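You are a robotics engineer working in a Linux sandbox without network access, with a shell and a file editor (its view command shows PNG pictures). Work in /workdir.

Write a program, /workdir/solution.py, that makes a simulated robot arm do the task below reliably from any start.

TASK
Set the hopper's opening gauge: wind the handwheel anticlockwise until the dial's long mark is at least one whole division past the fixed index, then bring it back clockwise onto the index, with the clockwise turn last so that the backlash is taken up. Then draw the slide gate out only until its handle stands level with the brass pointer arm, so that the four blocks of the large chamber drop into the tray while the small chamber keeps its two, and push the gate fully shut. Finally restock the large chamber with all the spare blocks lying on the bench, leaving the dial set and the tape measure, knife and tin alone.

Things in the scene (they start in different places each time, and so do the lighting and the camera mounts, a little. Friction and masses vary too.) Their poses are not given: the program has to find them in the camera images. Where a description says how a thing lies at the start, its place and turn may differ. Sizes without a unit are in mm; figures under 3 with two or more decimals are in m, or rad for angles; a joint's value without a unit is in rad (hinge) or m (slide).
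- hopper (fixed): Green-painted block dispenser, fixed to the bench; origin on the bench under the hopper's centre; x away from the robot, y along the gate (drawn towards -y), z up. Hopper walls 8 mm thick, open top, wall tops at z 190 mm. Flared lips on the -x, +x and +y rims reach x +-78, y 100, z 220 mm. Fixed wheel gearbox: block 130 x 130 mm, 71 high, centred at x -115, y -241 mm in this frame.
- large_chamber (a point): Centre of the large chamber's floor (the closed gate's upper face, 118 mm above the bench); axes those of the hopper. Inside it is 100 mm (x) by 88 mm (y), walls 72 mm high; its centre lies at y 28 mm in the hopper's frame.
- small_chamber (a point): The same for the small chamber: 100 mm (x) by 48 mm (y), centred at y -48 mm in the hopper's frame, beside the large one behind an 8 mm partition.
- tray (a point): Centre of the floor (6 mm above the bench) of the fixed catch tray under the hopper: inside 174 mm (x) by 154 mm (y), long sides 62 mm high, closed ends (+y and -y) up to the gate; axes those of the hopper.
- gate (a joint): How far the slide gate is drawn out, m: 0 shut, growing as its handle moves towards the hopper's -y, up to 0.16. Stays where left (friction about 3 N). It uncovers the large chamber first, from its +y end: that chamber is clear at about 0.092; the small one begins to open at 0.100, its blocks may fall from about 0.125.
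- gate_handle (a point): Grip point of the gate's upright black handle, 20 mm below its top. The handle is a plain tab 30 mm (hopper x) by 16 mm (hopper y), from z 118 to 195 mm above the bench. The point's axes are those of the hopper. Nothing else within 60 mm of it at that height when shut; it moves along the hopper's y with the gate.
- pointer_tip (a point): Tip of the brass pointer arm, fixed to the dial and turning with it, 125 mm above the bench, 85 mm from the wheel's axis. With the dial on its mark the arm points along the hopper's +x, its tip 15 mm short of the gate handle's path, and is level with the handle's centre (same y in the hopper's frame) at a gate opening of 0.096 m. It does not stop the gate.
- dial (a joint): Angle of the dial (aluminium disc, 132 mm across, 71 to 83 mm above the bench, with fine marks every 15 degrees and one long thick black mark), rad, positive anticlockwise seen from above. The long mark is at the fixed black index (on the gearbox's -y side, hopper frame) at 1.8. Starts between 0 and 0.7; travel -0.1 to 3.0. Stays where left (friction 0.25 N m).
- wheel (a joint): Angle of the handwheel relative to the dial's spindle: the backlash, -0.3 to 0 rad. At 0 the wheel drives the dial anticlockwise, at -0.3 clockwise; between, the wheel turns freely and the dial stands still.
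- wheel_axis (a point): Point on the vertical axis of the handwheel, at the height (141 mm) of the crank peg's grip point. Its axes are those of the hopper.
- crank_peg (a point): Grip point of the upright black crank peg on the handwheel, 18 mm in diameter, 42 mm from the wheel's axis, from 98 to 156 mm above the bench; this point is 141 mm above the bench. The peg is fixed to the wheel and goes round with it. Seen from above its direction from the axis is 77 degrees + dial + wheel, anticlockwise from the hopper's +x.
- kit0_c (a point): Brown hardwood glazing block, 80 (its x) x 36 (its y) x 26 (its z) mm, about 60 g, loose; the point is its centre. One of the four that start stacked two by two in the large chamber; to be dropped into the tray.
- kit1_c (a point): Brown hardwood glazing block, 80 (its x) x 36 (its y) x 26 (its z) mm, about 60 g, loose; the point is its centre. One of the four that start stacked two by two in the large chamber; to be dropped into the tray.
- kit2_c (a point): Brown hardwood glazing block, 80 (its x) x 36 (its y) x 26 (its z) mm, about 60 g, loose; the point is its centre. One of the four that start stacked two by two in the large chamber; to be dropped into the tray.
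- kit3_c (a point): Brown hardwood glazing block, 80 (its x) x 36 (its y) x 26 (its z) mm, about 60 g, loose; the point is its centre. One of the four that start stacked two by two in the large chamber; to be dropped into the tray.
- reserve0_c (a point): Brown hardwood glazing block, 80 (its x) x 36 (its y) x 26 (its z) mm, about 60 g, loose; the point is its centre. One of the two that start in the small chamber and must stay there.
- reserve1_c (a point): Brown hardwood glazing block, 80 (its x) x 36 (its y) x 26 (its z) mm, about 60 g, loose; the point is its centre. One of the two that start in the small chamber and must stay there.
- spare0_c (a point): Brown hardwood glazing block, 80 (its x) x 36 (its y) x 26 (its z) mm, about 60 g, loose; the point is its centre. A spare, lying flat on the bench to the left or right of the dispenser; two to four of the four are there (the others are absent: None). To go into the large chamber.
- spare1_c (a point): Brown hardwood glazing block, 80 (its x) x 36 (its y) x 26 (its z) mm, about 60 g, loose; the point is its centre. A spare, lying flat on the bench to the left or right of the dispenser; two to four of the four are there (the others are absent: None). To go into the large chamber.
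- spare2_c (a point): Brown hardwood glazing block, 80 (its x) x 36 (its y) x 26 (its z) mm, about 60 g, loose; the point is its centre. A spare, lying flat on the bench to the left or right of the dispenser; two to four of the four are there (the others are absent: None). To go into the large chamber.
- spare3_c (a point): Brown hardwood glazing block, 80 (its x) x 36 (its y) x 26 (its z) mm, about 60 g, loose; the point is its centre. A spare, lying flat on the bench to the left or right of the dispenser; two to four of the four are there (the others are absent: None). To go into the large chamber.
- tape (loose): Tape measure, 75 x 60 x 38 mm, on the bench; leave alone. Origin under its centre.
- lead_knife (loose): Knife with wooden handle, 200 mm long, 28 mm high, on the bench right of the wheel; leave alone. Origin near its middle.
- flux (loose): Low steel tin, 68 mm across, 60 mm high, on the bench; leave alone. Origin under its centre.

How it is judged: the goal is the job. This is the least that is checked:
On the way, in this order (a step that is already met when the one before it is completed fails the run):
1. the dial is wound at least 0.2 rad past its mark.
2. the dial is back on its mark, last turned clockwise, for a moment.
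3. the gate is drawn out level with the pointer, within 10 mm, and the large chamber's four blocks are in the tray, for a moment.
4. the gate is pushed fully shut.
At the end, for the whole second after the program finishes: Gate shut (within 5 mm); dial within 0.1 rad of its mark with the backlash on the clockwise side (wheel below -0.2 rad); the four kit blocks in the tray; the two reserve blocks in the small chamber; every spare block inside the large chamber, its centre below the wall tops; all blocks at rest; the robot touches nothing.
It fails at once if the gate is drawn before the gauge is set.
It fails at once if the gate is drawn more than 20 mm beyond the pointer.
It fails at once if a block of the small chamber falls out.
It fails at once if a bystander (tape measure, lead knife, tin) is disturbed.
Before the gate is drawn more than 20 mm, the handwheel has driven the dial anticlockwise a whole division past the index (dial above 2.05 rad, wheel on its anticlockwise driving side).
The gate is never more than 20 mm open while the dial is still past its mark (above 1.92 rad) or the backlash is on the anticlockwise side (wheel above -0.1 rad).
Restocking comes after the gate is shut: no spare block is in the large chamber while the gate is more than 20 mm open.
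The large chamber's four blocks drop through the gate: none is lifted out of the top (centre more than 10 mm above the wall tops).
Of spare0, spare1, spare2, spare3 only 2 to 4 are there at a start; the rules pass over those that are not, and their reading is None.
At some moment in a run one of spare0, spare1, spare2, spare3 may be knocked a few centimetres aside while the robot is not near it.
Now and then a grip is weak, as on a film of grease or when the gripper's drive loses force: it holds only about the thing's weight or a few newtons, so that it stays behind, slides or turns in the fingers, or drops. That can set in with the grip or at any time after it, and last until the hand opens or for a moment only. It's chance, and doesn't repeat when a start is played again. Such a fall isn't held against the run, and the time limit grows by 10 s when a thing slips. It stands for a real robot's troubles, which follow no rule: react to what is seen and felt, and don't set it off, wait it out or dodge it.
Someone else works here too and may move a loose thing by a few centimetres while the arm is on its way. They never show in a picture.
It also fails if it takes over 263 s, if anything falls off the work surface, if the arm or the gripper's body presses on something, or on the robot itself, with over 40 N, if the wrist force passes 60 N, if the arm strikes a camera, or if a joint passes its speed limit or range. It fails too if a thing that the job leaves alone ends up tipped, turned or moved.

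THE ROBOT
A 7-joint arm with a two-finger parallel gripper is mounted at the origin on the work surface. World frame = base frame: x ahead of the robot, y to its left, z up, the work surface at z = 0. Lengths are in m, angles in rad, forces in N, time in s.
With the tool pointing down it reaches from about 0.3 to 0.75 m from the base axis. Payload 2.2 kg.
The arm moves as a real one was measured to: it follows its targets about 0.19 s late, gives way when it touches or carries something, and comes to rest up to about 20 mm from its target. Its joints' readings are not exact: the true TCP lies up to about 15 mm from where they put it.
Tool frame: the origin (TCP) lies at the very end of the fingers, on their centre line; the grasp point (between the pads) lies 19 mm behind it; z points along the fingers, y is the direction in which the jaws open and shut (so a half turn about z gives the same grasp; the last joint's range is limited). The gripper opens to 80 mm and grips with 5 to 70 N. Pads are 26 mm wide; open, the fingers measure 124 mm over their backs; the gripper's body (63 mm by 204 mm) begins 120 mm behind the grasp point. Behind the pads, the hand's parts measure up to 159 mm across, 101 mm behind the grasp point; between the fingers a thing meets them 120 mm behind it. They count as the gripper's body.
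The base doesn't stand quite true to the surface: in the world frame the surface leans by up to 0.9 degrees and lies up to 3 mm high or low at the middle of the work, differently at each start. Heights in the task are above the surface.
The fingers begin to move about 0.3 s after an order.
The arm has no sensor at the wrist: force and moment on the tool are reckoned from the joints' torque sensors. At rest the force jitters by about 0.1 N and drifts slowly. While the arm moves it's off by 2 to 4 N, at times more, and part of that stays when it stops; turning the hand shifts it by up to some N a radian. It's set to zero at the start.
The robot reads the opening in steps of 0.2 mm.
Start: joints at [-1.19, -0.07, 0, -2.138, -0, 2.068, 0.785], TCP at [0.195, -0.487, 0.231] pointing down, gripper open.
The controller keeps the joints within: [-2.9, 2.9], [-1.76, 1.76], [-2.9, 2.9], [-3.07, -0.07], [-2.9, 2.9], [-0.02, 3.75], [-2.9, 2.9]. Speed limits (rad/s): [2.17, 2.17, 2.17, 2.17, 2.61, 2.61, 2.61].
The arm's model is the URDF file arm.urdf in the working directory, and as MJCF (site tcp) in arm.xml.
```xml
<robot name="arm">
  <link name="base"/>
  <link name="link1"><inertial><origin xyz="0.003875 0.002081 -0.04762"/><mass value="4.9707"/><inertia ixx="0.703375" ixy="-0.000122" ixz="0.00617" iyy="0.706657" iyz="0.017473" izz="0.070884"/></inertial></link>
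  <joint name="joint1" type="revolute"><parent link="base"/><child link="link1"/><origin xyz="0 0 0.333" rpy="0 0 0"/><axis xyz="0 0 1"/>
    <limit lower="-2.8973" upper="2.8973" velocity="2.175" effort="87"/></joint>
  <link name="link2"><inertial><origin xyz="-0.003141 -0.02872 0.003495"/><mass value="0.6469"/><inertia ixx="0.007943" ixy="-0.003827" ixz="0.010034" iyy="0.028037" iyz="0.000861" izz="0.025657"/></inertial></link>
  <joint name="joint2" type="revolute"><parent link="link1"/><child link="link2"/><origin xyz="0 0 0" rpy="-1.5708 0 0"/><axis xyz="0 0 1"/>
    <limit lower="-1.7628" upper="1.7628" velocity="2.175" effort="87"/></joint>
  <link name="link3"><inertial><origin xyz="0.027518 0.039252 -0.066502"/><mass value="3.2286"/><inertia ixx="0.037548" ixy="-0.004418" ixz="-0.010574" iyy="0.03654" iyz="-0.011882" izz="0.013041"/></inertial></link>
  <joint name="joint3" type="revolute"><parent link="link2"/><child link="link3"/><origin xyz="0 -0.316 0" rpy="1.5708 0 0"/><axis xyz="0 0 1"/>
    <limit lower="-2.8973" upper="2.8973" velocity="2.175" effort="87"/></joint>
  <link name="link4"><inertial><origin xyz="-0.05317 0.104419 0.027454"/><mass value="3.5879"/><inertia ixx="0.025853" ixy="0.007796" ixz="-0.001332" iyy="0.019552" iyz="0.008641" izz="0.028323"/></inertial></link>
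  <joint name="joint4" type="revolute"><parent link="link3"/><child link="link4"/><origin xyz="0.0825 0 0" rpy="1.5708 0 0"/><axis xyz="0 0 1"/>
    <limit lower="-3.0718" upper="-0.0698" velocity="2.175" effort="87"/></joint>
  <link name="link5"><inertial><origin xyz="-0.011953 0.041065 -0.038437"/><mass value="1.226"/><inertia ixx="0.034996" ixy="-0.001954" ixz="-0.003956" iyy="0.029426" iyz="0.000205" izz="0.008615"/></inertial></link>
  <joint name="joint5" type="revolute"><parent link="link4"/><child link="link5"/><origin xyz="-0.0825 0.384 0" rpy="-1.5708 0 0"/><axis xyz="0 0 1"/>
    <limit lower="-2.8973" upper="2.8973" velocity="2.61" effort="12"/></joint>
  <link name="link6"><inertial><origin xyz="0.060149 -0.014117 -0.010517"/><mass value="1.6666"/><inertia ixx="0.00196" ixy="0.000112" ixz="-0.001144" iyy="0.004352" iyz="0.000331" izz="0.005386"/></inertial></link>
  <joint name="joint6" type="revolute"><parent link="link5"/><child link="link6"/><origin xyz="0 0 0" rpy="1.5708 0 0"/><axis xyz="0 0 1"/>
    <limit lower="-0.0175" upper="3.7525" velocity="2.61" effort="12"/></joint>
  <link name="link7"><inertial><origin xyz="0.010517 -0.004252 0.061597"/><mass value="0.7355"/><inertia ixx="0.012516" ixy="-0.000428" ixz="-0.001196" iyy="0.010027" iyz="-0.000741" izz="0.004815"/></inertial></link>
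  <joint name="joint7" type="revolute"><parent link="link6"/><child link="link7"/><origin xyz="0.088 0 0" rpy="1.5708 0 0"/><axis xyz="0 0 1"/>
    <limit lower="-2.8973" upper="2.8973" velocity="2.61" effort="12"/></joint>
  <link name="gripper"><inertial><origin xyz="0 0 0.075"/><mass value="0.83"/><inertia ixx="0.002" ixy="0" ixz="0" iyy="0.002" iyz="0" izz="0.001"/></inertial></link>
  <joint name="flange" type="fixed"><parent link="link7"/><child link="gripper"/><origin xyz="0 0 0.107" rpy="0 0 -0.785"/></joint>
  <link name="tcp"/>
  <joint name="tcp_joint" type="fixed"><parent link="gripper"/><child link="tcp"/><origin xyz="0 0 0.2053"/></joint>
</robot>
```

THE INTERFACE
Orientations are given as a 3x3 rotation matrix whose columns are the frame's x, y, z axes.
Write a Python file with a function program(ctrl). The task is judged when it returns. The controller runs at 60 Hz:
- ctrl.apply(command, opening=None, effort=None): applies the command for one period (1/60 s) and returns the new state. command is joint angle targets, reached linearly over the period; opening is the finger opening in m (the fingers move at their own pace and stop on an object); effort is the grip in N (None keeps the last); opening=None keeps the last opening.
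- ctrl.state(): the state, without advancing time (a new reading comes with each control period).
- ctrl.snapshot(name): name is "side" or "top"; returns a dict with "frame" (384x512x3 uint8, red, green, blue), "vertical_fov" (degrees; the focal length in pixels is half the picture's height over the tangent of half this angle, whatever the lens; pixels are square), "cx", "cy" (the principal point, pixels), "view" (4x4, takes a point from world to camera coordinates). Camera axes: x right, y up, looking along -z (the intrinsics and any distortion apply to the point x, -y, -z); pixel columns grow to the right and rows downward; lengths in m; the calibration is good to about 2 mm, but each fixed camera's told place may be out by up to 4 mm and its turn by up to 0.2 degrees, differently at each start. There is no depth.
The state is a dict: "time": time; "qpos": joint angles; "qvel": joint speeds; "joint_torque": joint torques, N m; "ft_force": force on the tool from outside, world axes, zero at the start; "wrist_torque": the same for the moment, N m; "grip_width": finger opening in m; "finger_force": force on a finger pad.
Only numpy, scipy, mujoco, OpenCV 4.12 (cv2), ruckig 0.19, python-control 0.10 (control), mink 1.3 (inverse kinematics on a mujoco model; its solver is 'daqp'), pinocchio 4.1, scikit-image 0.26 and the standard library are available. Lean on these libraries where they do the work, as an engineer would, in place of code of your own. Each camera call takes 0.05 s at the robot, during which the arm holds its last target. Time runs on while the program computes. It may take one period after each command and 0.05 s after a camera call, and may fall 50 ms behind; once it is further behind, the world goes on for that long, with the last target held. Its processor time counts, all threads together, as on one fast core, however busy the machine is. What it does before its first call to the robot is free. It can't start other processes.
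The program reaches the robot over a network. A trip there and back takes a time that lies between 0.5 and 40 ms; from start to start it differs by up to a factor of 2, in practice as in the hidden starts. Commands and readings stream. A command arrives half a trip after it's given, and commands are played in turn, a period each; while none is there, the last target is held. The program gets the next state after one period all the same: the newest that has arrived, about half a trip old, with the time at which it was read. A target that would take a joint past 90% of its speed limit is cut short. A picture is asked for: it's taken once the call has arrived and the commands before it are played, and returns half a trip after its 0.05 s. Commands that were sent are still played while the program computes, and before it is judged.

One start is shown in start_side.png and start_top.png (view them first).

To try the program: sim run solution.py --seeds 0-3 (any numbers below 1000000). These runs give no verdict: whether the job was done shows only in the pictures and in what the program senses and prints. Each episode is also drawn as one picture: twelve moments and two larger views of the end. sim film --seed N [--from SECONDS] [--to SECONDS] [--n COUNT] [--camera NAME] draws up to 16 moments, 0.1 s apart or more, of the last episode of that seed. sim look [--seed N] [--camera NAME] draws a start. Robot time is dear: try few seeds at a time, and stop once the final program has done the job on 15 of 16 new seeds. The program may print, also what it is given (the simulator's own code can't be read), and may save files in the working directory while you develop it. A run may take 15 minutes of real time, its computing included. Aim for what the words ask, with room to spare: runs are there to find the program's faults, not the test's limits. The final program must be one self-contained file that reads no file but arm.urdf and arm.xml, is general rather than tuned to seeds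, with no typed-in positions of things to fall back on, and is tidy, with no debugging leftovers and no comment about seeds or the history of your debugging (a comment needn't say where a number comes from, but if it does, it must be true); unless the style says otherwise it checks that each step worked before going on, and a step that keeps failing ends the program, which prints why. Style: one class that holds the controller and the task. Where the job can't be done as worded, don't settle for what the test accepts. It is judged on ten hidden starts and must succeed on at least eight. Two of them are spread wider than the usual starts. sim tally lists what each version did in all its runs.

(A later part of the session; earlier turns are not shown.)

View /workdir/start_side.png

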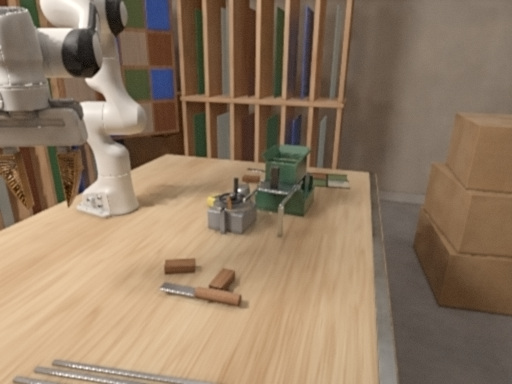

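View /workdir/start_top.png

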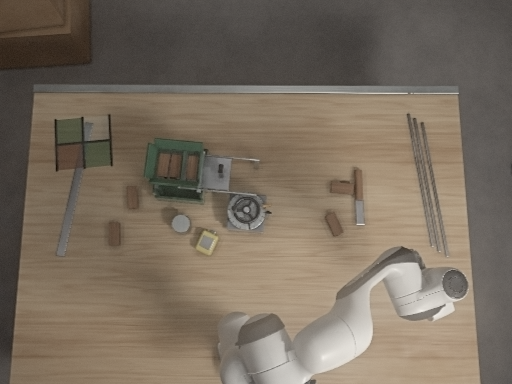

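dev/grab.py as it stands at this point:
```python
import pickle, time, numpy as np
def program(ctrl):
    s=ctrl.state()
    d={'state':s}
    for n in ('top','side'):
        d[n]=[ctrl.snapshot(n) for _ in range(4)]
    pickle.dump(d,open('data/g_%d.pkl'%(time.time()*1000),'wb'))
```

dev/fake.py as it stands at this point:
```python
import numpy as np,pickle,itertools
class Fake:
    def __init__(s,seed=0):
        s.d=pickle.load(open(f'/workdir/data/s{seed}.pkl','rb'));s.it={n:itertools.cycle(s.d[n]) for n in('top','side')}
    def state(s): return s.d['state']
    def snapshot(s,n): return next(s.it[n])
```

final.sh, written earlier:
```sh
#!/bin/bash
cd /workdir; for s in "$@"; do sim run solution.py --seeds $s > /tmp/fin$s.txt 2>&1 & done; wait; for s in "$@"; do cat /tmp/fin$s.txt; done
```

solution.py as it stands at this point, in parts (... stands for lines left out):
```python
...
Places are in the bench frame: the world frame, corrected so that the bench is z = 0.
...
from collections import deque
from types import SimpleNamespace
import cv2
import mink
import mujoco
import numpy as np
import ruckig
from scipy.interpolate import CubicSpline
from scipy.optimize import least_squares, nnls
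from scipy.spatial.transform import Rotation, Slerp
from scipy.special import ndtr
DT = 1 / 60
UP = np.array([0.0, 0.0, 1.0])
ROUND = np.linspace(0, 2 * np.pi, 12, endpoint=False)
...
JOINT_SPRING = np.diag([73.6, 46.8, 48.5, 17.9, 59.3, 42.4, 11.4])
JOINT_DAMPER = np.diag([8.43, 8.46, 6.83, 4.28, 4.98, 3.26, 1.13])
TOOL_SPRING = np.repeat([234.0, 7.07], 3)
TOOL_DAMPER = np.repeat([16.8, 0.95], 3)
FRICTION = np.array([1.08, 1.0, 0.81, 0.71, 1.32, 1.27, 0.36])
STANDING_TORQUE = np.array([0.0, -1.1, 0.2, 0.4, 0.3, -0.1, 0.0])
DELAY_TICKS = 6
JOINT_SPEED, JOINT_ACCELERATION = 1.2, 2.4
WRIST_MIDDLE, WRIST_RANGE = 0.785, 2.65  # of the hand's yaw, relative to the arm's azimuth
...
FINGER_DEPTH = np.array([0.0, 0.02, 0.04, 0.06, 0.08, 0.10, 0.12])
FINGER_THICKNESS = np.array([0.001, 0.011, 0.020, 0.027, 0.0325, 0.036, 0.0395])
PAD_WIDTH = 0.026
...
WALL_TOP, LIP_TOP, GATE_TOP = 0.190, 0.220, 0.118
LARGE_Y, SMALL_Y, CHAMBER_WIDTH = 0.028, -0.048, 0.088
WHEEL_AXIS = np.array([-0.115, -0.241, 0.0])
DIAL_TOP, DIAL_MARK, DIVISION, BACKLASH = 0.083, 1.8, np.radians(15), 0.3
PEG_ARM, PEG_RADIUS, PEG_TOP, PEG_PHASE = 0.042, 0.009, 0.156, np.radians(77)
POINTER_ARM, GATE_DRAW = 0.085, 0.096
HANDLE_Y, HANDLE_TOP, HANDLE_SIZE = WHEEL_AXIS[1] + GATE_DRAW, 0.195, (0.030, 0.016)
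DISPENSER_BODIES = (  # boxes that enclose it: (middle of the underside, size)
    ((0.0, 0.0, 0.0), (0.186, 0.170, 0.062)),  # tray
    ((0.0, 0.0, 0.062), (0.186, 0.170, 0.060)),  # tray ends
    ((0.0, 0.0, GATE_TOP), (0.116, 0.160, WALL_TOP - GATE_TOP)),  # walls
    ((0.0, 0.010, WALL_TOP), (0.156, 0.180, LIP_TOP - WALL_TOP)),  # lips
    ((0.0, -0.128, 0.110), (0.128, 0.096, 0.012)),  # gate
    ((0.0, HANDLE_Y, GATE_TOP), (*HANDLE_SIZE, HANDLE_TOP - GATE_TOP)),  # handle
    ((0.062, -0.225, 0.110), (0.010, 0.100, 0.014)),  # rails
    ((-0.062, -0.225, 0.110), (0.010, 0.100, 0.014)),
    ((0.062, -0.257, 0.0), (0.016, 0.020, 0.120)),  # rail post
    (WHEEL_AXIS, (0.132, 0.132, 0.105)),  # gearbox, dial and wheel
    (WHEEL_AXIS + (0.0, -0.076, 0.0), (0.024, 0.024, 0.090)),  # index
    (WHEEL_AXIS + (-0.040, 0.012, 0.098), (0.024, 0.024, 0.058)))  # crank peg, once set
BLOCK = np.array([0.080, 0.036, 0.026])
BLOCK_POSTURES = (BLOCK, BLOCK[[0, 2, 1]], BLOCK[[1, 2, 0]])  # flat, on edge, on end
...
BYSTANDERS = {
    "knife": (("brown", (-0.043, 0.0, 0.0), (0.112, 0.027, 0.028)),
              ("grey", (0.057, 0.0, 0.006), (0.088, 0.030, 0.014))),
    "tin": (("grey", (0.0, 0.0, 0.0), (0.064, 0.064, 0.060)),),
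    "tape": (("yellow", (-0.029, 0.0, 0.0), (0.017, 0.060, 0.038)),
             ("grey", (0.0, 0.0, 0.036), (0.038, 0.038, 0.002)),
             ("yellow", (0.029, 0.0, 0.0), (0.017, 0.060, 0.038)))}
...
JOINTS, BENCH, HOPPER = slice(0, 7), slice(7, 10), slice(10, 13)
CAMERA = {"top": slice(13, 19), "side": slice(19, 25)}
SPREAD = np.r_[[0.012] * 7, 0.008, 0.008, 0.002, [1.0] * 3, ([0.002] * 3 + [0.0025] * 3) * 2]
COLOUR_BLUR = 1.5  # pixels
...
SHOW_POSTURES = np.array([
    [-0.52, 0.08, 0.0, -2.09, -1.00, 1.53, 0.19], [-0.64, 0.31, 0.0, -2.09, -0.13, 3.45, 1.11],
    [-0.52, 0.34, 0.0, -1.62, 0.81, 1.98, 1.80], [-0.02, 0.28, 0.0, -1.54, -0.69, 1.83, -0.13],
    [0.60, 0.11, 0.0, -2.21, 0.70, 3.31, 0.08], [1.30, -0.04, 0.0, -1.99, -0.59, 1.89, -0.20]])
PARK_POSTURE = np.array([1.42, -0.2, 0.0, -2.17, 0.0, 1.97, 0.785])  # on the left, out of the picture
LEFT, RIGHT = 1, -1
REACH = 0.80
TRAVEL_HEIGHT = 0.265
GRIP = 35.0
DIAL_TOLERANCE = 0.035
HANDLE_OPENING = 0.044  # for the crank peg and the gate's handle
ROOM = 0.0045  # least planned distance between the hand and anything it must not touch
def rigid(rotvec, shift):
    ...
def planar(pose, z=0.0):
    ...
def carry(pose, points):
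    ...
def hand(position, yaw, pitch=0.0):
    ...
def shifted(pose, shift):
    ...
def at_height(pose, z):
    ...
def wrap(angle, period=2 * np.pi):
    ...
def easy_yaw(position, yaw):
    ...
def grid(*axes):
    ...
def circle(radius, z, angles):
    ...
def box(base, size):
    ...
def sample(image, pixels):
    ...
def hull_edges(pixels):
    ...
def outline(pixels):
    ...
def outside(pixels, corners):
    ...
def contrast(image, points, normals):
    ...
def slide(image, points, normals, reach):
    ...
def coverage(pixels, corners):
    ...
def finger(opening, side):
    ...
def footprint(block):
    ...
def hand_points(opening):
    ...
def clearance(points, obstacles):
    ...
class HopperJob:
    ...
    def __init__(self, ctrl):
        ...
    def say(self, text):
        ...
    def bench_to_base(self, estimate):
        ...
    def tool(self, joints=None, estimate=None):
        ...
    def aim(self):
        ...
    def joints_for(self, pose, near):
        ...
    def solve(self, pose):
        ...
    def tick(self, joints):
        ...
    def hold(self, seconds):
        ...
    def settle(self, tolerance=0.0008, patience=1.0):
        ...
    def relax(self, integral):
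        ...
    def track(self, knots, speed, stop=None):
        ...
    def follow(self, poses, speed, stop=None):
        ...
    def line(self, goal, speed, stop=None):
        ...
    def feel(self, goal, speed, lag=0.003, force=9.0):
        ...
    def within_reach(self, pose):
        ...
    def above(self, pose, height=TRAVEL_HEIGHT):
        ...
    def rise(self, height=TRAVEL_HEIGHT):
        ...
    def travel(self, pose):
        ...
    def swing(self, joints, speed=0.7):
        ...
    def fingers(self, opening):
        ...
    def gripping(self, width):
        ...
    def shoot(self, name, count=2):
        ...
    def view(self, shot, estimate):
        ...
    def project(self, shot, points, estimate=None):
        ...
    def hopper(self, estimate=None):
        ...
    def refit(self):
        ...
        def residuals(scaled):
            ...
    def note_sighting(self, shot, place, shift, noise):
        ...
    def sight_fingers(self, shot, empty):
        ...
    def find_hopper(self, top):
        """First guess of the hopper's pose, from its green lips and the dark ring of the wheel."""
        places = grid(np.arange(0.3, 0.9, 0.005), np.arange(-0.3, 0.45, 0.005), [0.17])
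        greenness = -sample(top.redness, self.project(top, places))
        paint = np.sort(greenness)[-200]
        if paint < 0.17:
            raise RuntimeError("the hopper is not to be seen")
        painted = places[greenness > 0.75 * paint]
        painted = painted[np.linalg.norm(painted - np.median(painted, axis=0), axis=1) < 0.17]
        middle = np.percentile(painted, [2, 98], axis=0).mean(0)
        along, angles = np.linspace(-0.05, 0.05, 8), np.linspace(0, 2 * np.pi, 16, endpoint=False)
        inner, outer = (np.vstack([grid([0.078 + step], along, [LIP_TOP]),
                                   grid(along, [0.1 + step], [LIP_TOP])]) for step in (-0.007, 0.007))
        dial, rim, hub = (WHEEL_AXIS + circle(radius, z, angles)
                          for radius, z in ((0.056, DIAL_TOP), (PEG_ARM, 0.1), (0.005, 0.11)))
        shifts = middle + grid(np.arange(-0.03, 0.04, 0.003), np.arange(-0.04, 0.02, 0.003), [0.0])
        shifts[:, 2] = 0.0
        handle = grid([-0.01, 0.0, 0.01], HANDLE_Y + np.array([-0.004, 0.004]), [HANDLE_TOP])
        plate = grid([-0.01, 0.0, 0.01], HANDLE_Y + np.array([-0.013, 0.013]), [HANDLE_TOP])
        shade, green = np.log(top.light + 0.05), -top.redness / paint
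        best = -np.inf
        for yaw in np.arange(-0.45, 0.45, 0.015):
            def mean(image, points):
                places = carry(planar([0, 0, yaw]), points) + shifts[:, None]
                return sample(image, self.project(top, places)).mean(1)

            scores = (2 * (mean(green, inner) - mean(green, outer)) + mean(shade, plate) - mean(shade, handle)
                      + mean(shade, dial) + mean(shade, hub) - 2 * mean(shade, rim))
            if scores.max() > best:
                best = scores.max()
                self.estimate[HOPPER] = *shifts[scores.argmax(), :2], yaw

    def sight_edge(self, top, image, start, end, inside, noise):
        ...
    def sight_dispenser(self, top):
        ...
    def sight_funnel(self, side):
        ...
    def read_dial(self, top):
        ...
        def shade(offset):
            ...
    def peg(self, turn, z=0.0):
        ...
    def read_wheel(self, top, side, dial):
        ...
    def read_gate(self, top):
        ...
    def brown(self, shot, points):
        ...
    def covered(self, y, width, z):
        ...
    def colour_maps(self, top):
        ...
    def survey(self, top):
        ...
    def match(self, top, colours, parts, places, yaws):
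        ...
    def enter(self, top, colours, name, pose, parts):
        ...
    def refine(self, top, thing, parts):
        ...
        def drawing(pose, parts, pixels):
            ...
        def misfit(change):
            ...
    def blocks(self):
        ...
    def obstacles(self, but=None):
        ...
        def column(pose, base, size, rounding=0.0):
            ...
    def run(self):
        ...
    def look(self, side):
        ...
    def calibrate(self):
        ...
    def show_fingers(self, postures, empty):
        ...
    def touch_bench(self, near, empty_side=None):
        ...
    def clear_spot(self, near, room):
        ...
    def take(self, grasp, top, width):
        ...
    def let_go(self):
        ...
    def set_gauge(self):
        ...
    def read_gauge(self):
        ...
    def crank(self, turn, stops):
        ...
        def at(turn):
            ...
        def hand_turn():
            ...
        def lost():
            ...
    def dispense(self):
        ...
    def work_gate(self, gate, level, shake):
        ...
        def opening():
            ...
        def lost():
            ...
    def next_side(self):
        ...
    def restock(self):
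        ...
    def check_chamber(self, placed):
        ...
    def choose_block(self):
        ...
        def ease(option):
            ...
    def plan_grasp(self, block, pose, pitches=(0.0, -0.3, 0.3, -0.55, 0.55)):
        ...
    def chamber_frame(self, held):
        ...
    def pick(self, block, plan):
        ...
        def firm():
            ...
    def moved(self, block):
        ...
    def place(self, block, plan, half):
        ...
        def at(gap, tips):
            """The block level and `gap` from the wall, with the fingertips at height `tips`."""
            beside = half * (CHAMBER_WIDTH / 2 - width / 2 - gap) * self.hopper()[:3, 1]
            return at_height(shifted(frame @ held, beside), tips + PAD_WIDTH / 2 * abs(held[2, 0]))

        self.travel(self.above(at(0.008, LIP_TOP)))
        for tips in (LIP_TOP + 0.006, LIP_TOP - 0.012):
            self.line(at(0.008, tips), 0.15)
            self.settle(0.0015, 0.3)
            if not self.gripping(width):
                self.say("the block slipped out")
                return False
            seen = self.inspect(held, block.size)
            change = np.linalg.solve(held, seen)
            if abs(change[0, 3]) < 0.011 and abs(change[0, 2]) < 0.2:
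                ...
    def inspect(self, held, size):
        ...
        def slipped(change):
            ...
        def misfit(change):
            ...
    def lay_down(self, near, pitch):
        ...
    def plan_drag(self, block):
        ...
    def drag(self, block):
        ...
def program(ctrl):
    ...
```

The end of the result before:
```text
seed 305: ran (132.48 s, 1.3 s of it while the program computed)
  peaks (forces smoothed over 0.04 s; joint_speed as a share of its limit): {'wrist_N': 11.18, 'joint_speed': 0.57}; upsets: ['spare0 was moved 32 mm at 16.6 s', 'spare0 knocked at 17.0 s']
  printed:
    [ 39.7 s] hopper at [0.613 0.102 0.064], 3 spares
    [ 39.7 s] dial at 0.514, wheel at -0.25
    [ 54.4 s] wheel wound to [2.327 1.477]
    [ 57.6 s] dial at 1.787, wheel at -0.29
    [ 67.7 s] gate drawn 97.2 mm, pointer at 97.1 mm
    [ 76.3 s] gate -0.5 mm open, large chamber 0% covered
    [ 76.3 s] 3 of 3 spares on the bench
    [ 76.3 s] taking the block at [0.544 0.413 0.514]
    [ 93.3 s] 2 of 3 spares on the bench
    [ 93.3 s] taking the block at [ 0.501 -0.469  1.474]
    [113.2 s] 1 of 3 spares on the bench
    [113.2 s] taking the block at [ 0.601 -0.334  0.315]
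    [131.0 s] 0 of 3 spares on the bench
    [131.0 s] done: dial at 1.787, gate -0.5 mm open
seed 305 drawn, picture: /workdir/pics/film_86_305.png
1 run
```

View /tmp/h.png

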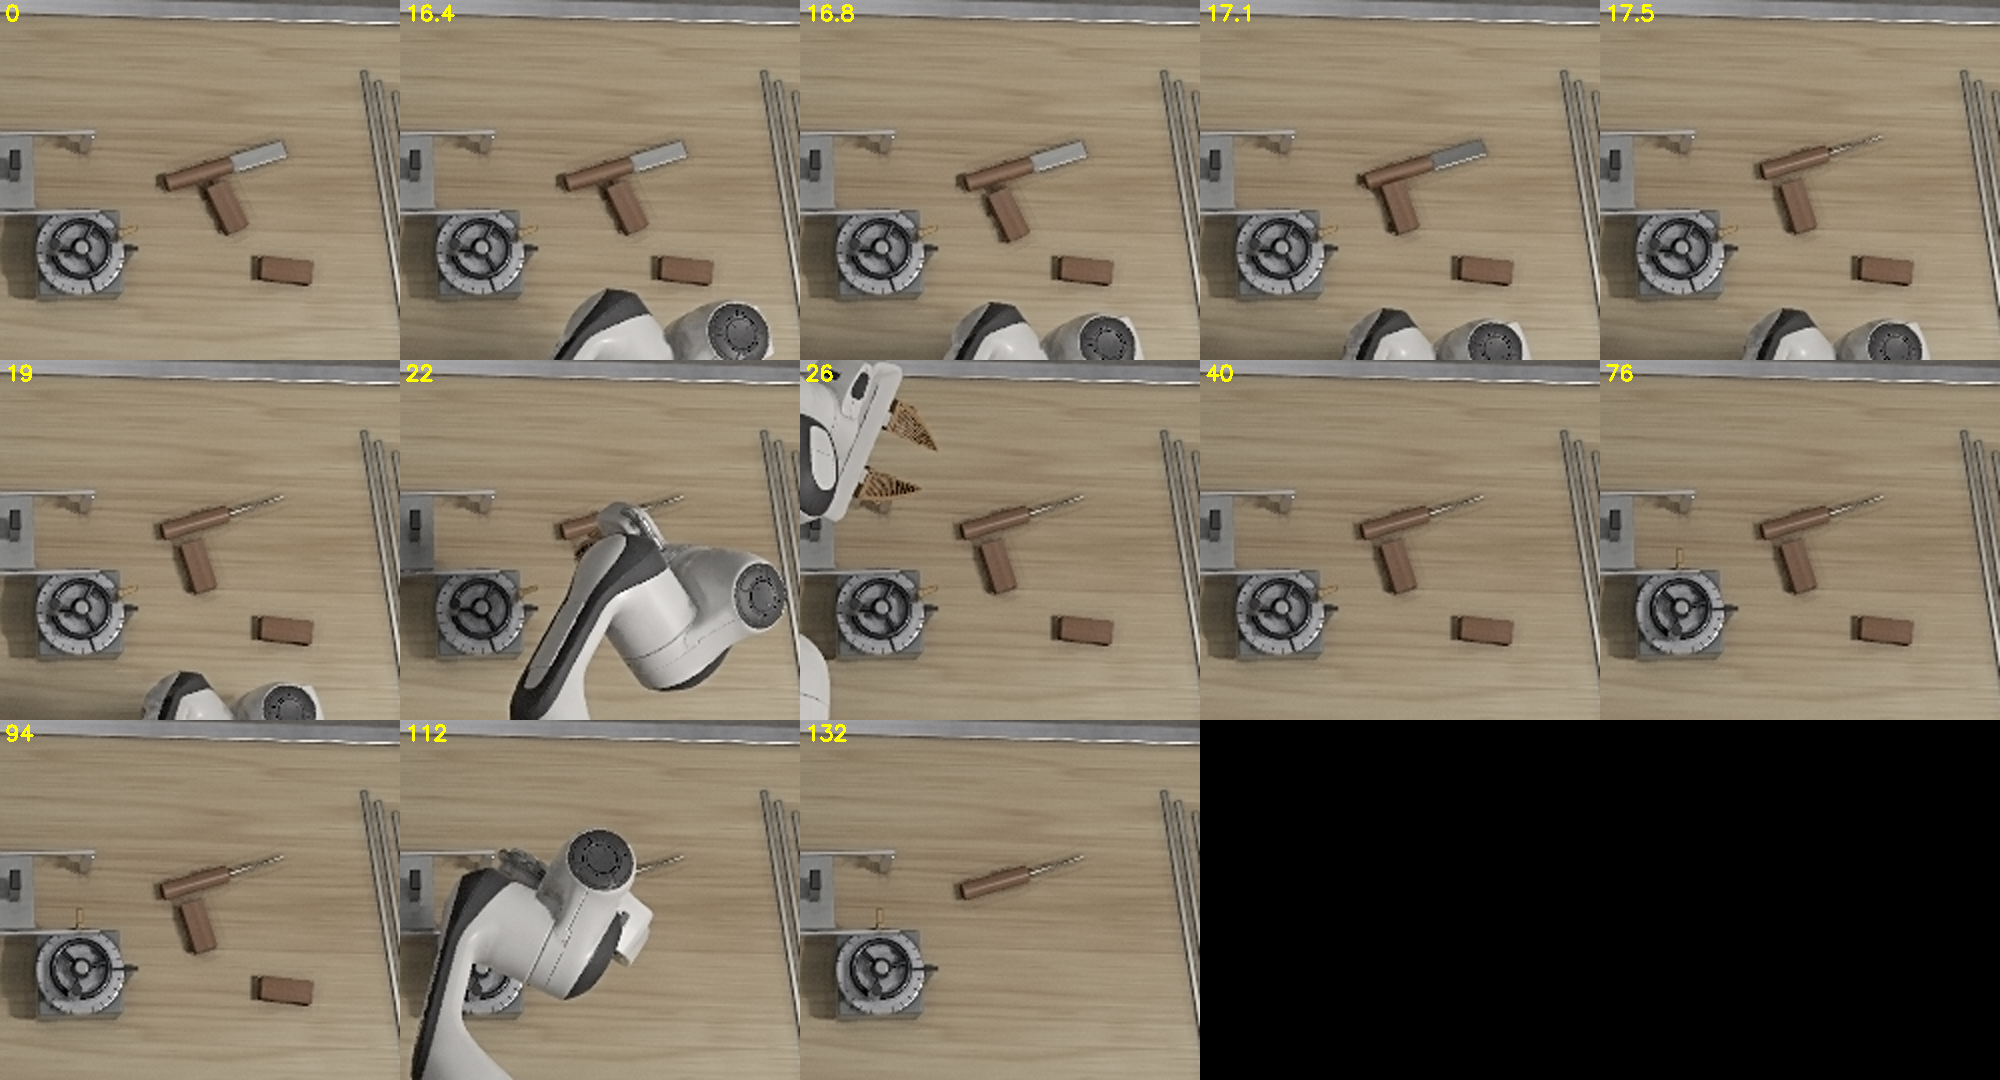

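```bash
cd /workdir && rm -f data/run{1,29,100,102,103,106,107,108,101}.pkl; ls data/g_* 2>/dev/null; sim run dev/grab.py --seeds 304 | head -2; mv data/g_*.pkl data/s304.pkl; for r in 40-49 50-59 60-69; do sim run dev/grab.py --seeds $r | tail -1; done; i=40; for f in $(ls data/g_*.pkl|sort); do mv $f data/s$i.pkl; i=$((i+1)); done; echo $i
cat > dev/marg.py <<'E'
import sys;sys.path.insert(0,'dev')
from core import *;from fake import Fake
from multiprocessing import Pool
import core,re,inspect
def one(sd):
    j=HopperJob(Fake(sd));j.top=top=j.shoot('top',4);j.side=j.shoot('side')
    places = grid(np.arange(0.3, 0.9, 0.005), np.arange(-0.3, 0.45, 0.005), [0.17]);g=np.sort(-sample(top.redness, j.project(top, places)))
    o=f'{sd} paint {g[-200]:.2f} '
    try:
        j.find_hopper(top)
        for _ in range(2): j.observations.clear();j.sight_dispenser(top);j.refit()
        j.sight_funnel(j.side);j.refit();span=np.linspace(-.05,.05,9)
        m0=j.match;sc=[]
        def m(*a): r=m0(*a);sc.append(round(float(r[1]),2));return r
        j.match=m;j.survey(top)
        e=np.vstack([grid([-0.066, 0.066], 1.4 * span, [0.205]), grid(span, [0.088], [0.205]),grid(span, 0.8 * span - 0.128, [0.14]), WHEEL_AXIS + grid(span, span, [0.11])])
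        d=j.read_dial(top);res=np.hstack([x(j.estimate) for x in j.observations])
        o+=f'{j.estimate[HOPPER].round(2)} n{len(res)} res {abs(res).max():.1f} dial {d:.2f} wh {j.read_wheel(top,j.side,d)-d:.2f} gate {1000*j.read_gate(top):.1f} br {j.brown(top,e).sum()} {j.brown(j.side,grid(0.9 * span, [LARGE_Y], [0.206, 0.212])).mean():.1f} cov {j.covered(SMALL_Y,.03,.17):.2f} {sc} {[b.size[2] for b in j.blocks() if b.size[2]!=.026]}'
    except RuntimeError as r: o+=str(r)
    return o
print('\n'.join(Pool(4).map(one,list(range(int(sys.argv[1]),70))+[304])))
E
OMP_NUM_THREADS=1 python dev/marg.py 0
```

```text
seed 304: ran (1.72 s)
  peaks (forces smoothed over 0.04 s; joint_speed as a share of its limit): {'wrist_N': 0.06, 'joint_speed': 0.0}
10 run
10 run
10 run
68
multiprocessing.pool.RemoteTraceback: 
"""
Traceback (most recent call last):
  File "/workdir/dev/marg.py", line 6, in one
    j=HopperJob(Fake(sd));j.top=top=j.shoot('top',4);j.side=j.shoot('side')
                ~~~~^^^^
  File "/workdir/dev/fake.py", line 4, in __init__
    s.d=pickle.load(open(f'/workdir/data/s{seed}.pkl','rb'));s.it={n:itertools.cycle(s.d[n]) for n in('top','side')}
                    ~~~~^^^^^^^^^^^^^^^^^^^^^^^^^^^^^^^^^^^
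FileNotFoundError: [Errno 2] No such file or directory: '/workdir/data/s68.pkl'
"""

The above exception was the direct cause of the following exception:

Traceback (most recent call last):
  File "/workdir/dev/marg.py", line 21, in <module>
    print('\n'.join(Pool(4).map(one,list(range(int(sys.argv[1]),70))+[304])))
                    ~~~~~~~~~~~^^^^^^^^^^^^^^^^^^^^^^^^^^^^^^^^^^^^^^^^^^^^
FileNotFoundError: [Errno 2] No such file or directory: '/workdir/data/s68.pkl'
```

```bash
cd /workdir && sed -i 's/,70))/,68))/' dev/marg.py; OMP_NUM_THREADS=1 python dev/marg.py 0
```

```text
0 paint 0.36 [ 0.63  0.22 -0.11] n12 res 1.8 dial 0.26 wh -0.19 gate 1.0 br 0 0.0 cov 0.99 [0.91, 0.86, 0.76, 0.97, 0.94, 0.1] []
1 paint 0.33 [0.63 0.27 0.19] n12 res 2.8 dial 0.31 wh -0.15 gate 1.0 br 0 0.0 cov 1.00 [0.87, 0.87, 0.71, 0.99, 0.98, 0.98, 0.98] []
2 paint 0.36 [ 0.66  0.1  -0.1 ] n12 res 2.7 dial 0.14 wh -0.17 gate 0.5 br 0 0.0 cov 0.99 [0.91, 0.86, 0.75, 0.99, 0.97, 0.28] []
3 paint 0.36 [0.51 0.07 0.07] n12 res 1.8 dial 0.13 wh -0.06 gate 0.5 br 0 0.0 cov 0.99 [0.93, 0.87, 0.71, 0.97, 0.94, 0.93, 0.14] []
4 paint 0.32 [ 0.54  0.05 -0.09] n12 res 1.1 dial 0.30 wh -0.13 gate 0.0 br 0 0.0 cov 0.99 [0.88, 0.87, 0.69, 0.97, 0.96, 0.95, 0.89] []
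5 paint 0.37 [ 0.62  0.2  -0.03] n12 res 1.5 dial 0.48 wh -0.05 gate 0.5 br 0 0.0 cov 0.97 [0.83, 0.87, 0.71, 0.98, 0.97, 0.2] []
6 paint 0.30 [0.65 0.2  0.  ] n12 res 0.9 dial 0.33 wh -0.13 gate 0.0 br 0 0.0 cov 0.99 [0.93, 0.88, 0.79, 0.97, 0.97, 0.93, 0.87] []
7 paint 0.37 [ 0.57  0.2  -0.05] n12 res 1.6 dial 0.41 wh -0.07 gate 0.5 br 0 0.0 cov 0.87 [0.86, 0.86, 0.7, 0.98, 0.96, 0.04] []
8 paint 0.34 [0.57 0.26 0.14] n12 res 0.9 dial 0.10 wh -0.27 gate 0.0 br 0 0.0 cov 0.94 [0.92, 0.9, 0.77, 0.96, 0.9, 0.25] []
9 paint 0.35 [0.56 0.2  0.13] n12 res 1.2 dial 0.13 wh -0.06 gate 0.5 br 0 0.0 cov 0.99 [0.92, 0.86, 0.64, 0.98, 0.98, 0.97, 0.24] []
10 paint 0.26 [ 0.62  0.05 -0.07] n12 res 1.6 dial 0.32 wh -0.15 gate 1.0 br 0 0.0 cov 0.99 [0.91, 0.85, 0.71, 0.97, 0.97, 0.96, 0.08] []
11 paint 0.33 [ 0.52  0.01 -0.1 ] n12 res 3.6 dial 0.01 wh -0.04 gate 0.0 br 0 0.0 cov 0.99 [0.88, 0.84, 0.77, 0.99, 0.97, 0.14] []
12 paint 0.35 [ 0.6   0.23 -0.06] n12 res 2.3 dial 0.04 wh 0.01 gate 0.0 br 0 0.0 cov 0.97 [0.89, 0.89, 0.76, 1.0, 0.97, 0.96, 0.19] []
13 paint 0.30 [ 0.7   0.14 -0.03] n12 res 1.5 dial 0.29 wh -0.01 gate 0.5 br 0 0.0 cov 0.98 [0.85, 0.87, 0.79, 0.99, 0.96, 0.94, 0.89] []
14 paint 0.34 [0.56 0.01 0.16] n12 res 1.4 dial 0.24 wh -0.23 gate -0.5 br 0 0.0 cov 1.00 [0.94, 0.91, 0.74, 0.98, 0.98, 0.98, 0.95] []
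15 paint 0.25 [ 0.62  0.1  -0.11] n12 res 1.2 dial 0.51 wh -0.04 gate 0.0 br 0 0.0 cov 0.99 [0.97, 0.89, 0.76, 0.98, 0.96, 0.96, 0.8] []
16 paint 0.35 [ 0.6   0.15 -0.  ] n12 res 1.1 dial 0.13 wh -0.19 gate 0.0 br 0 0.0 cov 0.99 [0.89, 0.85, 0.75, 0.99, 0.98, 0.97, 0.28] []
17 paint 0.25 [0.67 0.15 0.  ] n12 res 2.2 dial 0.18 wh -0.22 gate 2.0 br 0 0.0 cov 1.00 [0.86, 0.88, 0.71, 0.99, 0.98, 0.97, 0.96] []
18 paint 0.36 [ 0.57  0.19 -0.09] n12 res 1.1 dial 0.44 wh -0.06 gate 1.0 br 0 0.0 cov 0.99 [0.92, 0.86, 0.72, 0.96, 0.92, 0.16] []
19 paint 0.23 [ 0.57  0.14 -0.09] n12 res 1.4 dial 0.03 wh -0.18 gate 0.0 br 0 0.0 cov 1.00 [0.93, 0.85, 0.68, 0.98, 0.97, 0.16] []
20 paint 0.34 [0.52 0.   0.06] n12 res 1.4 dial 0.36 wh -0.07 gate 0.0 br 0 0.0 cov 1.00 [0.95, 0.85, 0.72, 0.98, 0.97, 0.97, 0.95] []
21 paint 0.20 [ 0.58  0.12 -0.1 ] n12 res 1.5 dial 0.09 wh -0.08 gate -1.0 br 0 0.0 cov 0.99 [0.91, 0.87, 0.62, 0.98, 0.98, 0.1] []
22 paint 0.33 [0.62 0.02 0.09] n12 res 1.4 dial 0.36 wh -0.18 gate 0.0 br 0 0.0 cov 0.99 [0.91, 0.9, 0.65, 0.98, 0.97, 0.96, 0.96] []
23 paint 0.35 [ 0.57  0.25 -0.09] n12 res 1.3 dial 0.28 wh -0.02 gate 0.0 br 0 0.0 cov 0.99 [0.93, 0.9, 0.72, 0.98, 0.96, 0.07] []
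24 paint 0.32 [0.54 0.18 0.04] n12 res 2.9 dial 0.47 wh -0.16 gate 1.0 br 0 0.0 cov 0.93 [0.89, 0.9, 0.8, 0.98, 0.98, 0.97, 0.93] []
25 paint 0.26 [ 0.62  0.15 -0.  ] n12 res 1.5 dial 0.63 wh -0.22 gate -1.0 br 0 0.0 cov 0.99 [0.85, 0.91, 0.78, 0.97, 0.96, 0.93, 0.93] []
26 paint 0.29 [0.53 0.04 0.11] n12 res 1.3 dial 0.35 wh 0.05 gate 0.5 br 0 0.0 cov 0.99 [0.93, 0.88, 0.75, 0.99, 0.98, 0.97, 0.0] []
27 paint 0.37 [ 0.56  0.13 -0.02] n12 res 2.1 dial 0.39 wh 0.02 gate 0.5 br 0 0.0 cov 0.99 [0.94, 0.85, 0.8, 0.98, 0.98, 0.97, 0.97] []
28 paint 0.38 [ 0.58  0.23 -0.11] n12 res 1.1 dial 0.13 wh -0.09 gate 0.0 br 0 0.0 cov 0.94 [0.93, 0.89, 0.68, 0.98, 0.96, 0.95, 0.88] []
29 paint 0.34 [ 0.54  0.05 -0.03] n12 res 2.8 dial 0.22 wh -0.08 gate 0.0 br 0 0.0 cov 1.00 [0.92, 0.88, 0.72, 0.98, 0.96, 0.95, 0.89] []
30 paint 0.27 [0.59 0.15 0.08] n12 res 1.4 dial 0.30 wh -0.10 gate 0.0 br 0 0.0 cov 1.00 [0.95, 0.87, 0.77, 0.99, 0.99, 0.95, 0.0] []
31 paint 0.35 [0.68 0.06 0.04] n12 res 2.3 dial 0.60 wh -0.06 gate 0.5 br 0 0.0 cov 0.99 [0.84, 0.84, 0.74, 0.99, 0.97, 0.15] []
32 paint 0.36 [ 0.69  0.03 -0.01] n12 res 1.9 dial 0.21 wh -0.11 gate 1.0 br 0 0.0 cov 1.00 [0.92, 0.9, 0.71, 0.98, 0.98, 0.11] []
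33 paint 0.34 [ 0.66  0.18 -0.03] n12 res 2.2 dial 0.58 wh -0.05 gate 0.0 br 2 0.0 cov 1.00 [0.8, 0.86, 0.82, 0.99, 0.98, 0.99, 0.54] []
34 paint 0.20 [0.54 0.14 0.09] n12 res 1.5 dial 0.68 wh -0.12 gate -0.5 br 0 0.0 cov 0.98 [0.9, 0.9, 0.78, 0.98, 0.96, 0.93, 0.77] []
35 paint 0.25 [0.58 0.2  0.19] n12 res 2.0 dial 0.33 wh -0.03 gate 0.5 br 0 0.0 cov 1.00 [0.88, 0.88, 0.82, 0.95, 0.95, 0.89, 0.2] []
36 paint 0.28 [0.67 0.14 0.01] n12 res 1.4 dial 0.18 wh -0.25 gate -1.0 br 0 0.0 cov 0.99 [0.92, 0.91, 0.79, 0.98, 0.98, 0.97, 0.94] []
37 paint 0.38 [0.57 0.08 0.12] n12 res 2.5 dial 0.43 wh -0.11 gate 1.0 br 0 0.0 cov 0.99 [0.85, 0.88, 0.69, 0.97, 0.95, 0.94, 0.28] []
38 paint 0.22 [0.55 0.04 0.09] n12 res 1.9 dial 0.57 wh 0.04 gate -1.0 br 0 0.0 cov 0.99 [0.96, 0.83, 0.74, 0.99, 0.95, 0.16] []
39 paint 0.38 [ 0.67  0.16 -0.02] n12 res 1.1 dial -0.00 wh -0.19 gate 0.0 br 0 0.0 cov 1.00 [0.85, 0.89, 0.8, 0.98, 0.92, 0.28] []
40 paint 0.23 [0.63 0.05 0.1 ] n12 res 1.5 dial 0.09 wh -0.16 gate -0.5 br 0 0.0 cov 0.99 [0.89, 0.89, 0.79, 0.99, 0.99, 0.99, 0.97] []
41 paint 0.37 [ 0.64 -0.    0.16] n12 res 1.5 dial 0.54 wh -0.05 gate 1.0 br 0 0.0 cov 0.99 [0.86, 0.89, 0.71, 0.96, 0.89, 0.12] []
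42 paint 0.31 [ 0.59  0.12 -0.09] n12 res 1.4 dial 0.65 wh -0.06 gate 0.5 br 0 0.0 cov 0.97 [0.82, 0.87, 0.75, 0.99, 0.94, 0.94, 0.04] []
43 paint 0.36 [0.59 0.02 0.15] n12 res 1.0 dial 0.12 wh -0.26 gate 1.0 br 0 0.0 cov 1.00 [0.87, 0.87, 0.81, 0.98, 0.96, 0.96, 0.92] []
44 paint 0.34 [0.53 0.06 0.2 ] n12 res 1.7 dial 0.24 wh -0.18 gate 0.0 br 0 0.0 cov 0.97 [0.93, 0.85, 0.7, 0.98, 0.97, 0.87, 0.17] []
45 paint 0.36 [ 0.65  0.17 -0.09] n12 res 1.1 dial 0.55 wh -0.10 gate 0.5 br 0 0.0 cov 0.99 [0.87, 0.88, 0.82, 0.99, 0.98, 0.96, 0.95] []
46 paint 0.31 [0.6  0.09 0.09] n12 res 0.7 dial 0.27 wh 0.05 gate 0.0 br 0 0.0 cov 0.99 [0.95, 0.88, 0.73, 0.99, 0.96, 0.94, 0.07] []
47 paint 0.37 [0.53 0.03 0.1 ] n12 res 2.7 dial 0.31 wh 0.05 gate 0.5 br 0 0.0 cov 0.99 [0.86, 0.87, 0.77, 0.99, 0.98, 0.98, 0.11] []
48 paint 0.27 [0.58 0.13 0.07] n12 res 1.4 dial 0.44 wh -0.16 gate 0.5 br 0 0.0 cov 0.98 [0.87, 0.87, 0.71, 0.98, 0.97, 0.93, 0.87] []
49 paint 0.33 [ 0.61  0.04 -0.06] n12 res 1.5 dial 0.12 wh -0.10 gate -0.5 br 0 0.0 cov 1.00 [0.87, 0.89, 0.77, 0.99, 0.97, 0.19] []
50 paint 0.35 [0.58 0.19 0.18] n12 res 1.5 dial 0.30 wh -0.23 gate -0.5 br 0 0.0 cov 1.00 [0.84, 0.91, 0.75, 0.98, 0.98, 0.98, 0.98] []
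51 paint 0.37 [0.63 0.17 0.2 ] n12 res 1.7 dial 0.16 wh -0.04 gate 0.0 br 0 0.0 cov 0.97 [0.9, 0.87, 0.78, 0.97, 0.97, 0.95, 0.08] []
52 paint 0.37 [ 0.63  0.14 -0.04] n12 res 0.9 dial 0.59 wh -0.04 gate 0.5 br 1 0.0 cov 0.97 [0.84, 0.85, 0.73, 0.98, 0.98, 0.96, 0.96] []
53 paint 0.25 [ 0.57  0.16 -0.09] n12 res 3.1 dial 0.16 wh -0.00 gate 1.0 br 0 0.0 cov 1.00 [0.85, 0.88, 0.74, 0.99, 0.98, 0.0] []
54 paint 0.33 [0.59 0.04 0.12] n12 res 1.2 dial 0.59 wh -0.10 gate 0.5 br 0 0.0 cov 1.00 [0.94, 0.85, 0.75, 0.98, 0.97, 0.94, 0.06] []
55 paint 0.35 [ 0.62  0.19 -0.04] n12 res 1.2 dial 0.07 wh -0.05 gate 1.5 br 0 0.0 cov 0.97 [0.88, 0.85, 0.7, 0.98, 0.97, 0.18] []
56 paint 0.35 [ 0.55  0.19 -0.  ] n12 res 1.9 dial 0.30 wh -0.07 gate 1.5 br 0 0.0 cov 0.99 [0.87, 0.86, 0.74, 0.99, 0.95, 0.22] []
57 paint 0.18 [ 0.65  0.13 -0.  ] n12 res 2.3 dial 0.36 wh -0.04 gate 0.0 br 0 0.0 cov 0.99 [0.87, 0.86, 0.72, 0.98, 0.98, 0.98, 0.93] []
58 paint 0.24 [ 0.59  0.22 -0.05] n12 res 3.5 dial 0.55 wh -0.14 gate 0.5 br 0 0.0 cov 0.96 [0.9, 0.85, 0.76, 0.98, 0.98, 0.98, 0.16] []
59 paint 0.23 [0.58 0.24 0.04] n12 res 1.5 dial 0.42 wh -0.27 gate 0.0 br 0 0.0 cov 0.92 [0.91, 0.88, 0.79, 0.99, 0.97, 0.96, 0.94] []
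60 paint 0.33 [0.57 0.03 0.1 ] n12 res 2.0 dial 0.64 wh -0.12 gate 0.0 br 1 0.0 cov 0.99 [0.81, 0.86, 0.74, 0.99, 0.97, 0.94, 0.15] []
61 paint 0.35 [ 0.69  0.06 -0.02] n12 res 1.7 dial 0.07 wh -0.05 gate 1.0 br 0 0.0 cov 0.97 [0.94, 0.88, 0.78, 0.96, 0.94, 0.12] []
62 paint 0.36 [ 0.67  0.19 -0.01] n12 res 2.0 dial 0.21 wh -0.05 gate 1.5 br 0 0.0 cov 0.99 [0.91, 0.84, 0.75, 0.99, 0.97, 0.1] []
63 paint 0.33 [0.59 0.14 0.08] n12 res 1.7 dial 0.15 wh -0.27 gate 1.0 br 0 0.0 cov 0.99 [0.93, 0.87, 0.73, 0.99, 0.98, 0.05] []
64 paint 0.36 [ 0.58  0.21 -0.05] n12 res 1.5 dial 0.64 wh -0.01 gate 0.0 br 0 0.0 cov 0.99 [0.89, 0.89, 0.83, 0.96, 0.94, 0.9, 0.12] []
65 paint 0.33 [ 0.68  0.17 -0.02] n12 res 2.0 dial 0.57 wh -0.14 gate 1.5 br 1 0.0 cov 0.98 [0.85, 0.86, 0.76, 0.99, 0.99, 0.98, 0.96] []
66 paint 0.28 [0.67 0.09 0.09] n12 res 1.0 dial 0.51 wh -0.17 gate 0.5 br 0 0.0 cov 0.99 [0.85, 0.87, 0.76, 0.99, 0.98, 0.97, 0.97] []
67 paint 0.23 [0.58 0.13 0.12] n12 res 2.1 dial 0.14 wh -0.11 gate -0.5 br 0 0.0 cov 1.00 [0.91, 0.87, 0.75, 0.98, 0.96, 0.95, 0.05] []
304 paint 0.16 the hopper is not to be seen
```

```bash
cd /workdir && python - <<'E'
import sys;sys.path.insert(0,'dev')
from core import *;from fake import Fake
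T=[]
for sd in (304,57,21,33):
    F=Fake(sd);j=HopperJob(F);top=j.shoot('top',4);raw=F.snapshot('top')['frame'][...,::-1]
    ims=[raw]
    places = grid(np.arange(0.3, 0.9, 0.005), np.arange(-0.3, 0.45, 0.005), [0.17])
    for g in (-top.redness,-top.redness-.4*np.maximum(top.blueness,0)):
        p=np.sort(sample(g,j.project(top,places)))[-200];print(sd,p)
        im=cv2.cvtColor((200*g/p).clip(0,255).astype('uint8'),8);im[g>.75*p,0]=0;ims.append(im)
    if sd==33:
        j.find_hopper(top);j.sight_dispenser(top);j.refit();m0=j.match
        def m(*a): r=m0(*a);print(r);return r
        j.match=m;j.survey(top);ims[1]=cv2.cvtColor((255*j.colour_maps(top)['brown']).astype('uint8'),8)
    T.append(np.hstack([i[70:330] for i in ims]))
cv2.imwrite('/tmp/h.png',np.vstack(T))
E
```

View /tmp/h.png

```text
304 0.16470607
304 0.16034609
57 0.18193626
57 0.17527212
21 0.1957712
21 0.19392905
33 0.33554834
33 0.3269742
(array([ 0.54      , -0.395     ,  5.62868684]), np.float64(0.8438472747802734))
(array([0.405, 0.225, 0.   ]), np.float64(0.864047110080719))
(array([0.385     , 0.11      , 2.48709418]), np.float64(0.7771196961402893))
(array([0.33      , 0.4       , 1.04719755]), np.float64(0.9899459481239319))
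(array([ 0.48      , -0.43      ,  1.04719755]), np.float64(0.9863197207450867))
(array([0.445     , 0.41      , 2.96705973]), np.float64(0.9793105125427246))
(array([ 0.58      , -0.14      ,  1.22173048]), np.float64(0.5335149168968201))
```

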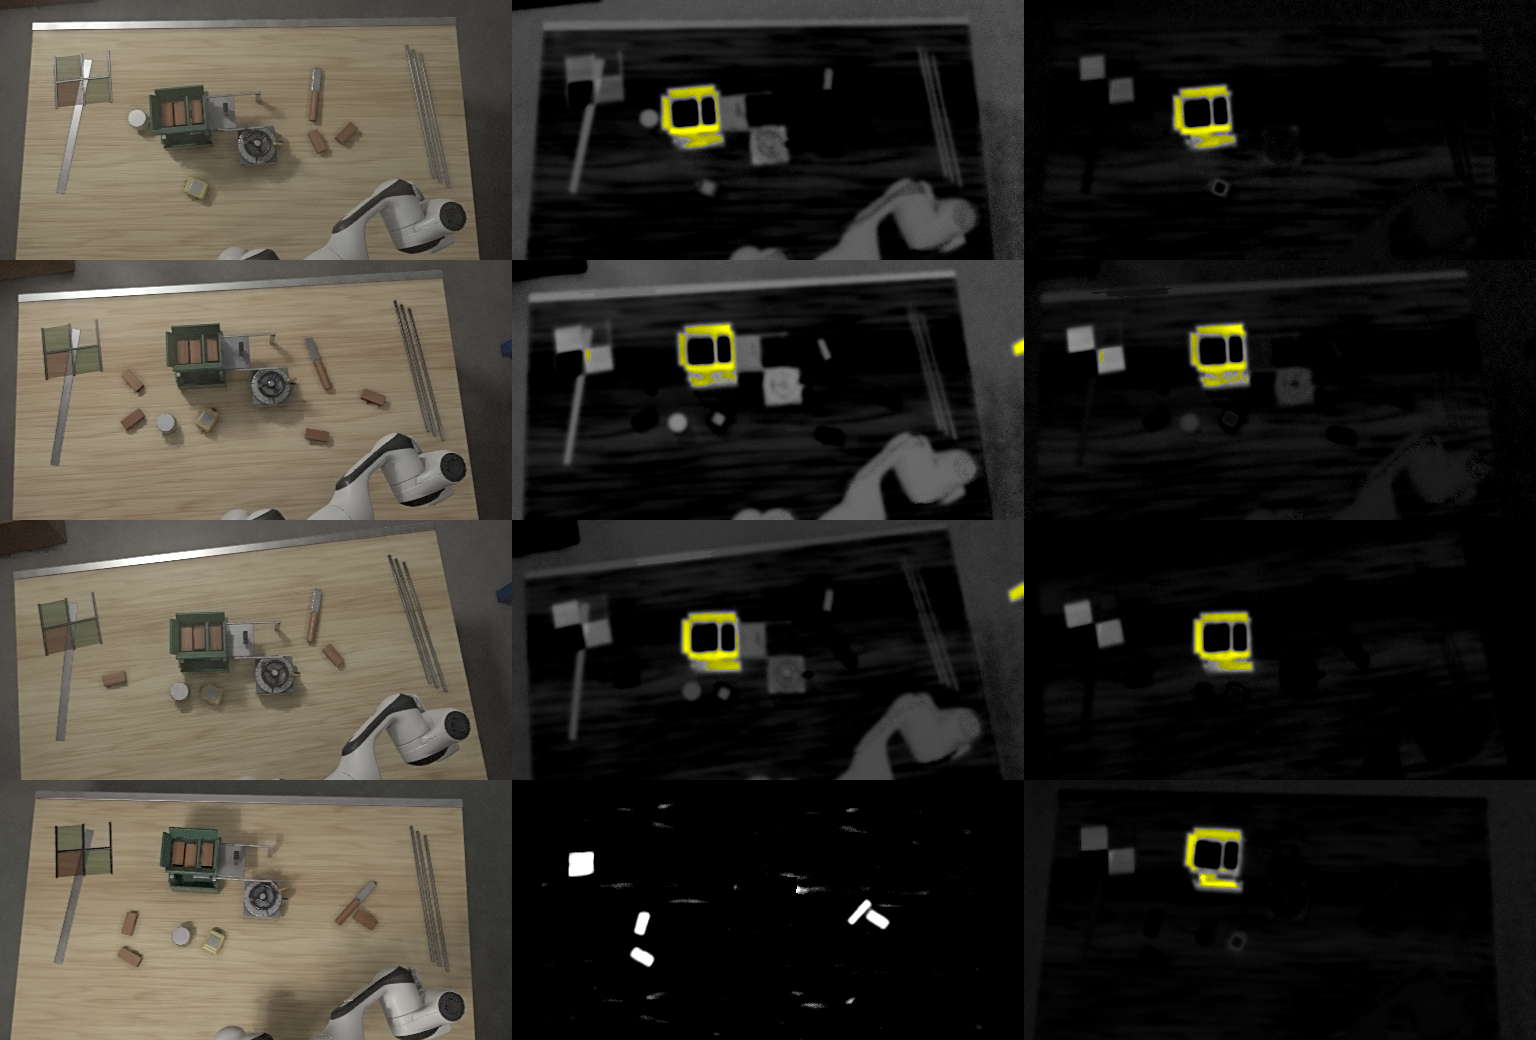

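```bash
cd /workdir && python - <<'E'
exec(open('/tmp/sub.py').read())
sub('dev/p3_calib.py',("greenness = -sample(top.redness, self.project(top, places))","greenness = -sample(top.redness + 0.4 * np.maximum(top.blueness, 0), self.project(top, places))"),("paint < 0.17","paint < 0.07"))
sub('dev/p5_task.py',("abs(change[0, 3]) < 0.011","abs(change[0, 3]) < 0.008"))
E
OMP_NUM_THREADS=1 python dev/marg.py 0 > /tmp/m0.txt; cat dev/p[1-5]_*.py > solution.py; cp solution.py dev/core.py; OMP_NUM_THREADS=1 python dev/marg.py 0 > /tmp/m1.txt; diff <(cut -d']' -f1 /tmp/m0.txt) <(cut -d']' -f1 /tmp/m1.txt); tail -1 /tmp/m1.txt; grep -c n12 /tmp/m1.txt; awk 'length>115' solution.py; md5sum solution.py;  dev/final.sh 304 | grep -v "spares on\|^1 run"
```

```text
1c1
< 0 paint 0.36 [ 0.63  0.22 -0.11
---
> 0 paint 0.36 [ 0.63  0.21 -0.11
27c27
< 26 paint 0.29 [0.53 0.04 0.11
---
> 26 paint 0.29 [0.53 0.04 0.12
50c50
< 49 paint 0.33 [ 0.61  0.04 -0.06
---
> 49 paint 0.33 [ 0.61  0.04 -0.05
58c58
< 57 paint 0.18 [ 0.65  0.13 -0.  
---
> 57 paint 0.18 [ 0.65  0.13 -0.01
62c62
< 61 paint 0.35 [ 0.69  0.06 -0.02
---
> 61 paint 0.35 [ 0.69  0.06 -0.01
69c69
< 304 paint 0.16 the hopper is not to be seen
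---
> 304 paint 0.16 [0.56 0.21 0.07
304 paint 0.16 [0.56 0.21 0.07] n12 res 1.6 dial 0.09 wh -0.05 gate 0.0 br 0 0.0 cov 0.99 [0.92, 0.86, 0.76, 0.98, 0.97, 0.06] []
69
b547e6c36bf4c20d77ff6e2c67489e09  solution.py
seed 304: ran (112.98 s, 1.06 s of it while the program computed)
  peaks (forces smoothed over 0.04 s; joint_speed as a share of its limit): {'wrist_N': 11.52, 'joint_speed': 0.58}
  printed:
    [ 40.2 s] hopper at [0.553 0.21  0.074], 2 spares
    [ 40.2 s] dial at 0.093, wheel at -0.13
    [ 54.8 s] wheel wound to [2.326 1.477]
    [ 57.9 s] dial at 1.767, wheel at -0.30
    [ 67.7 s] gate drawn 98.6 mm, pointer at 98.8 mm
    [ 76.3 s] gate 0.0 mm open, large chamber 0% covered
    [ 76.3 s] taking the block at [ 0.503 -0.359  2.324]
    [ 93.7 s] taking the block at [ 0.474 -0.255  0.437]
    [111.4 s] done: dial at 1.768, gate 0.0 mm open
seed 304 drawn, picture: /workdir/pics/film_120_304.png
```

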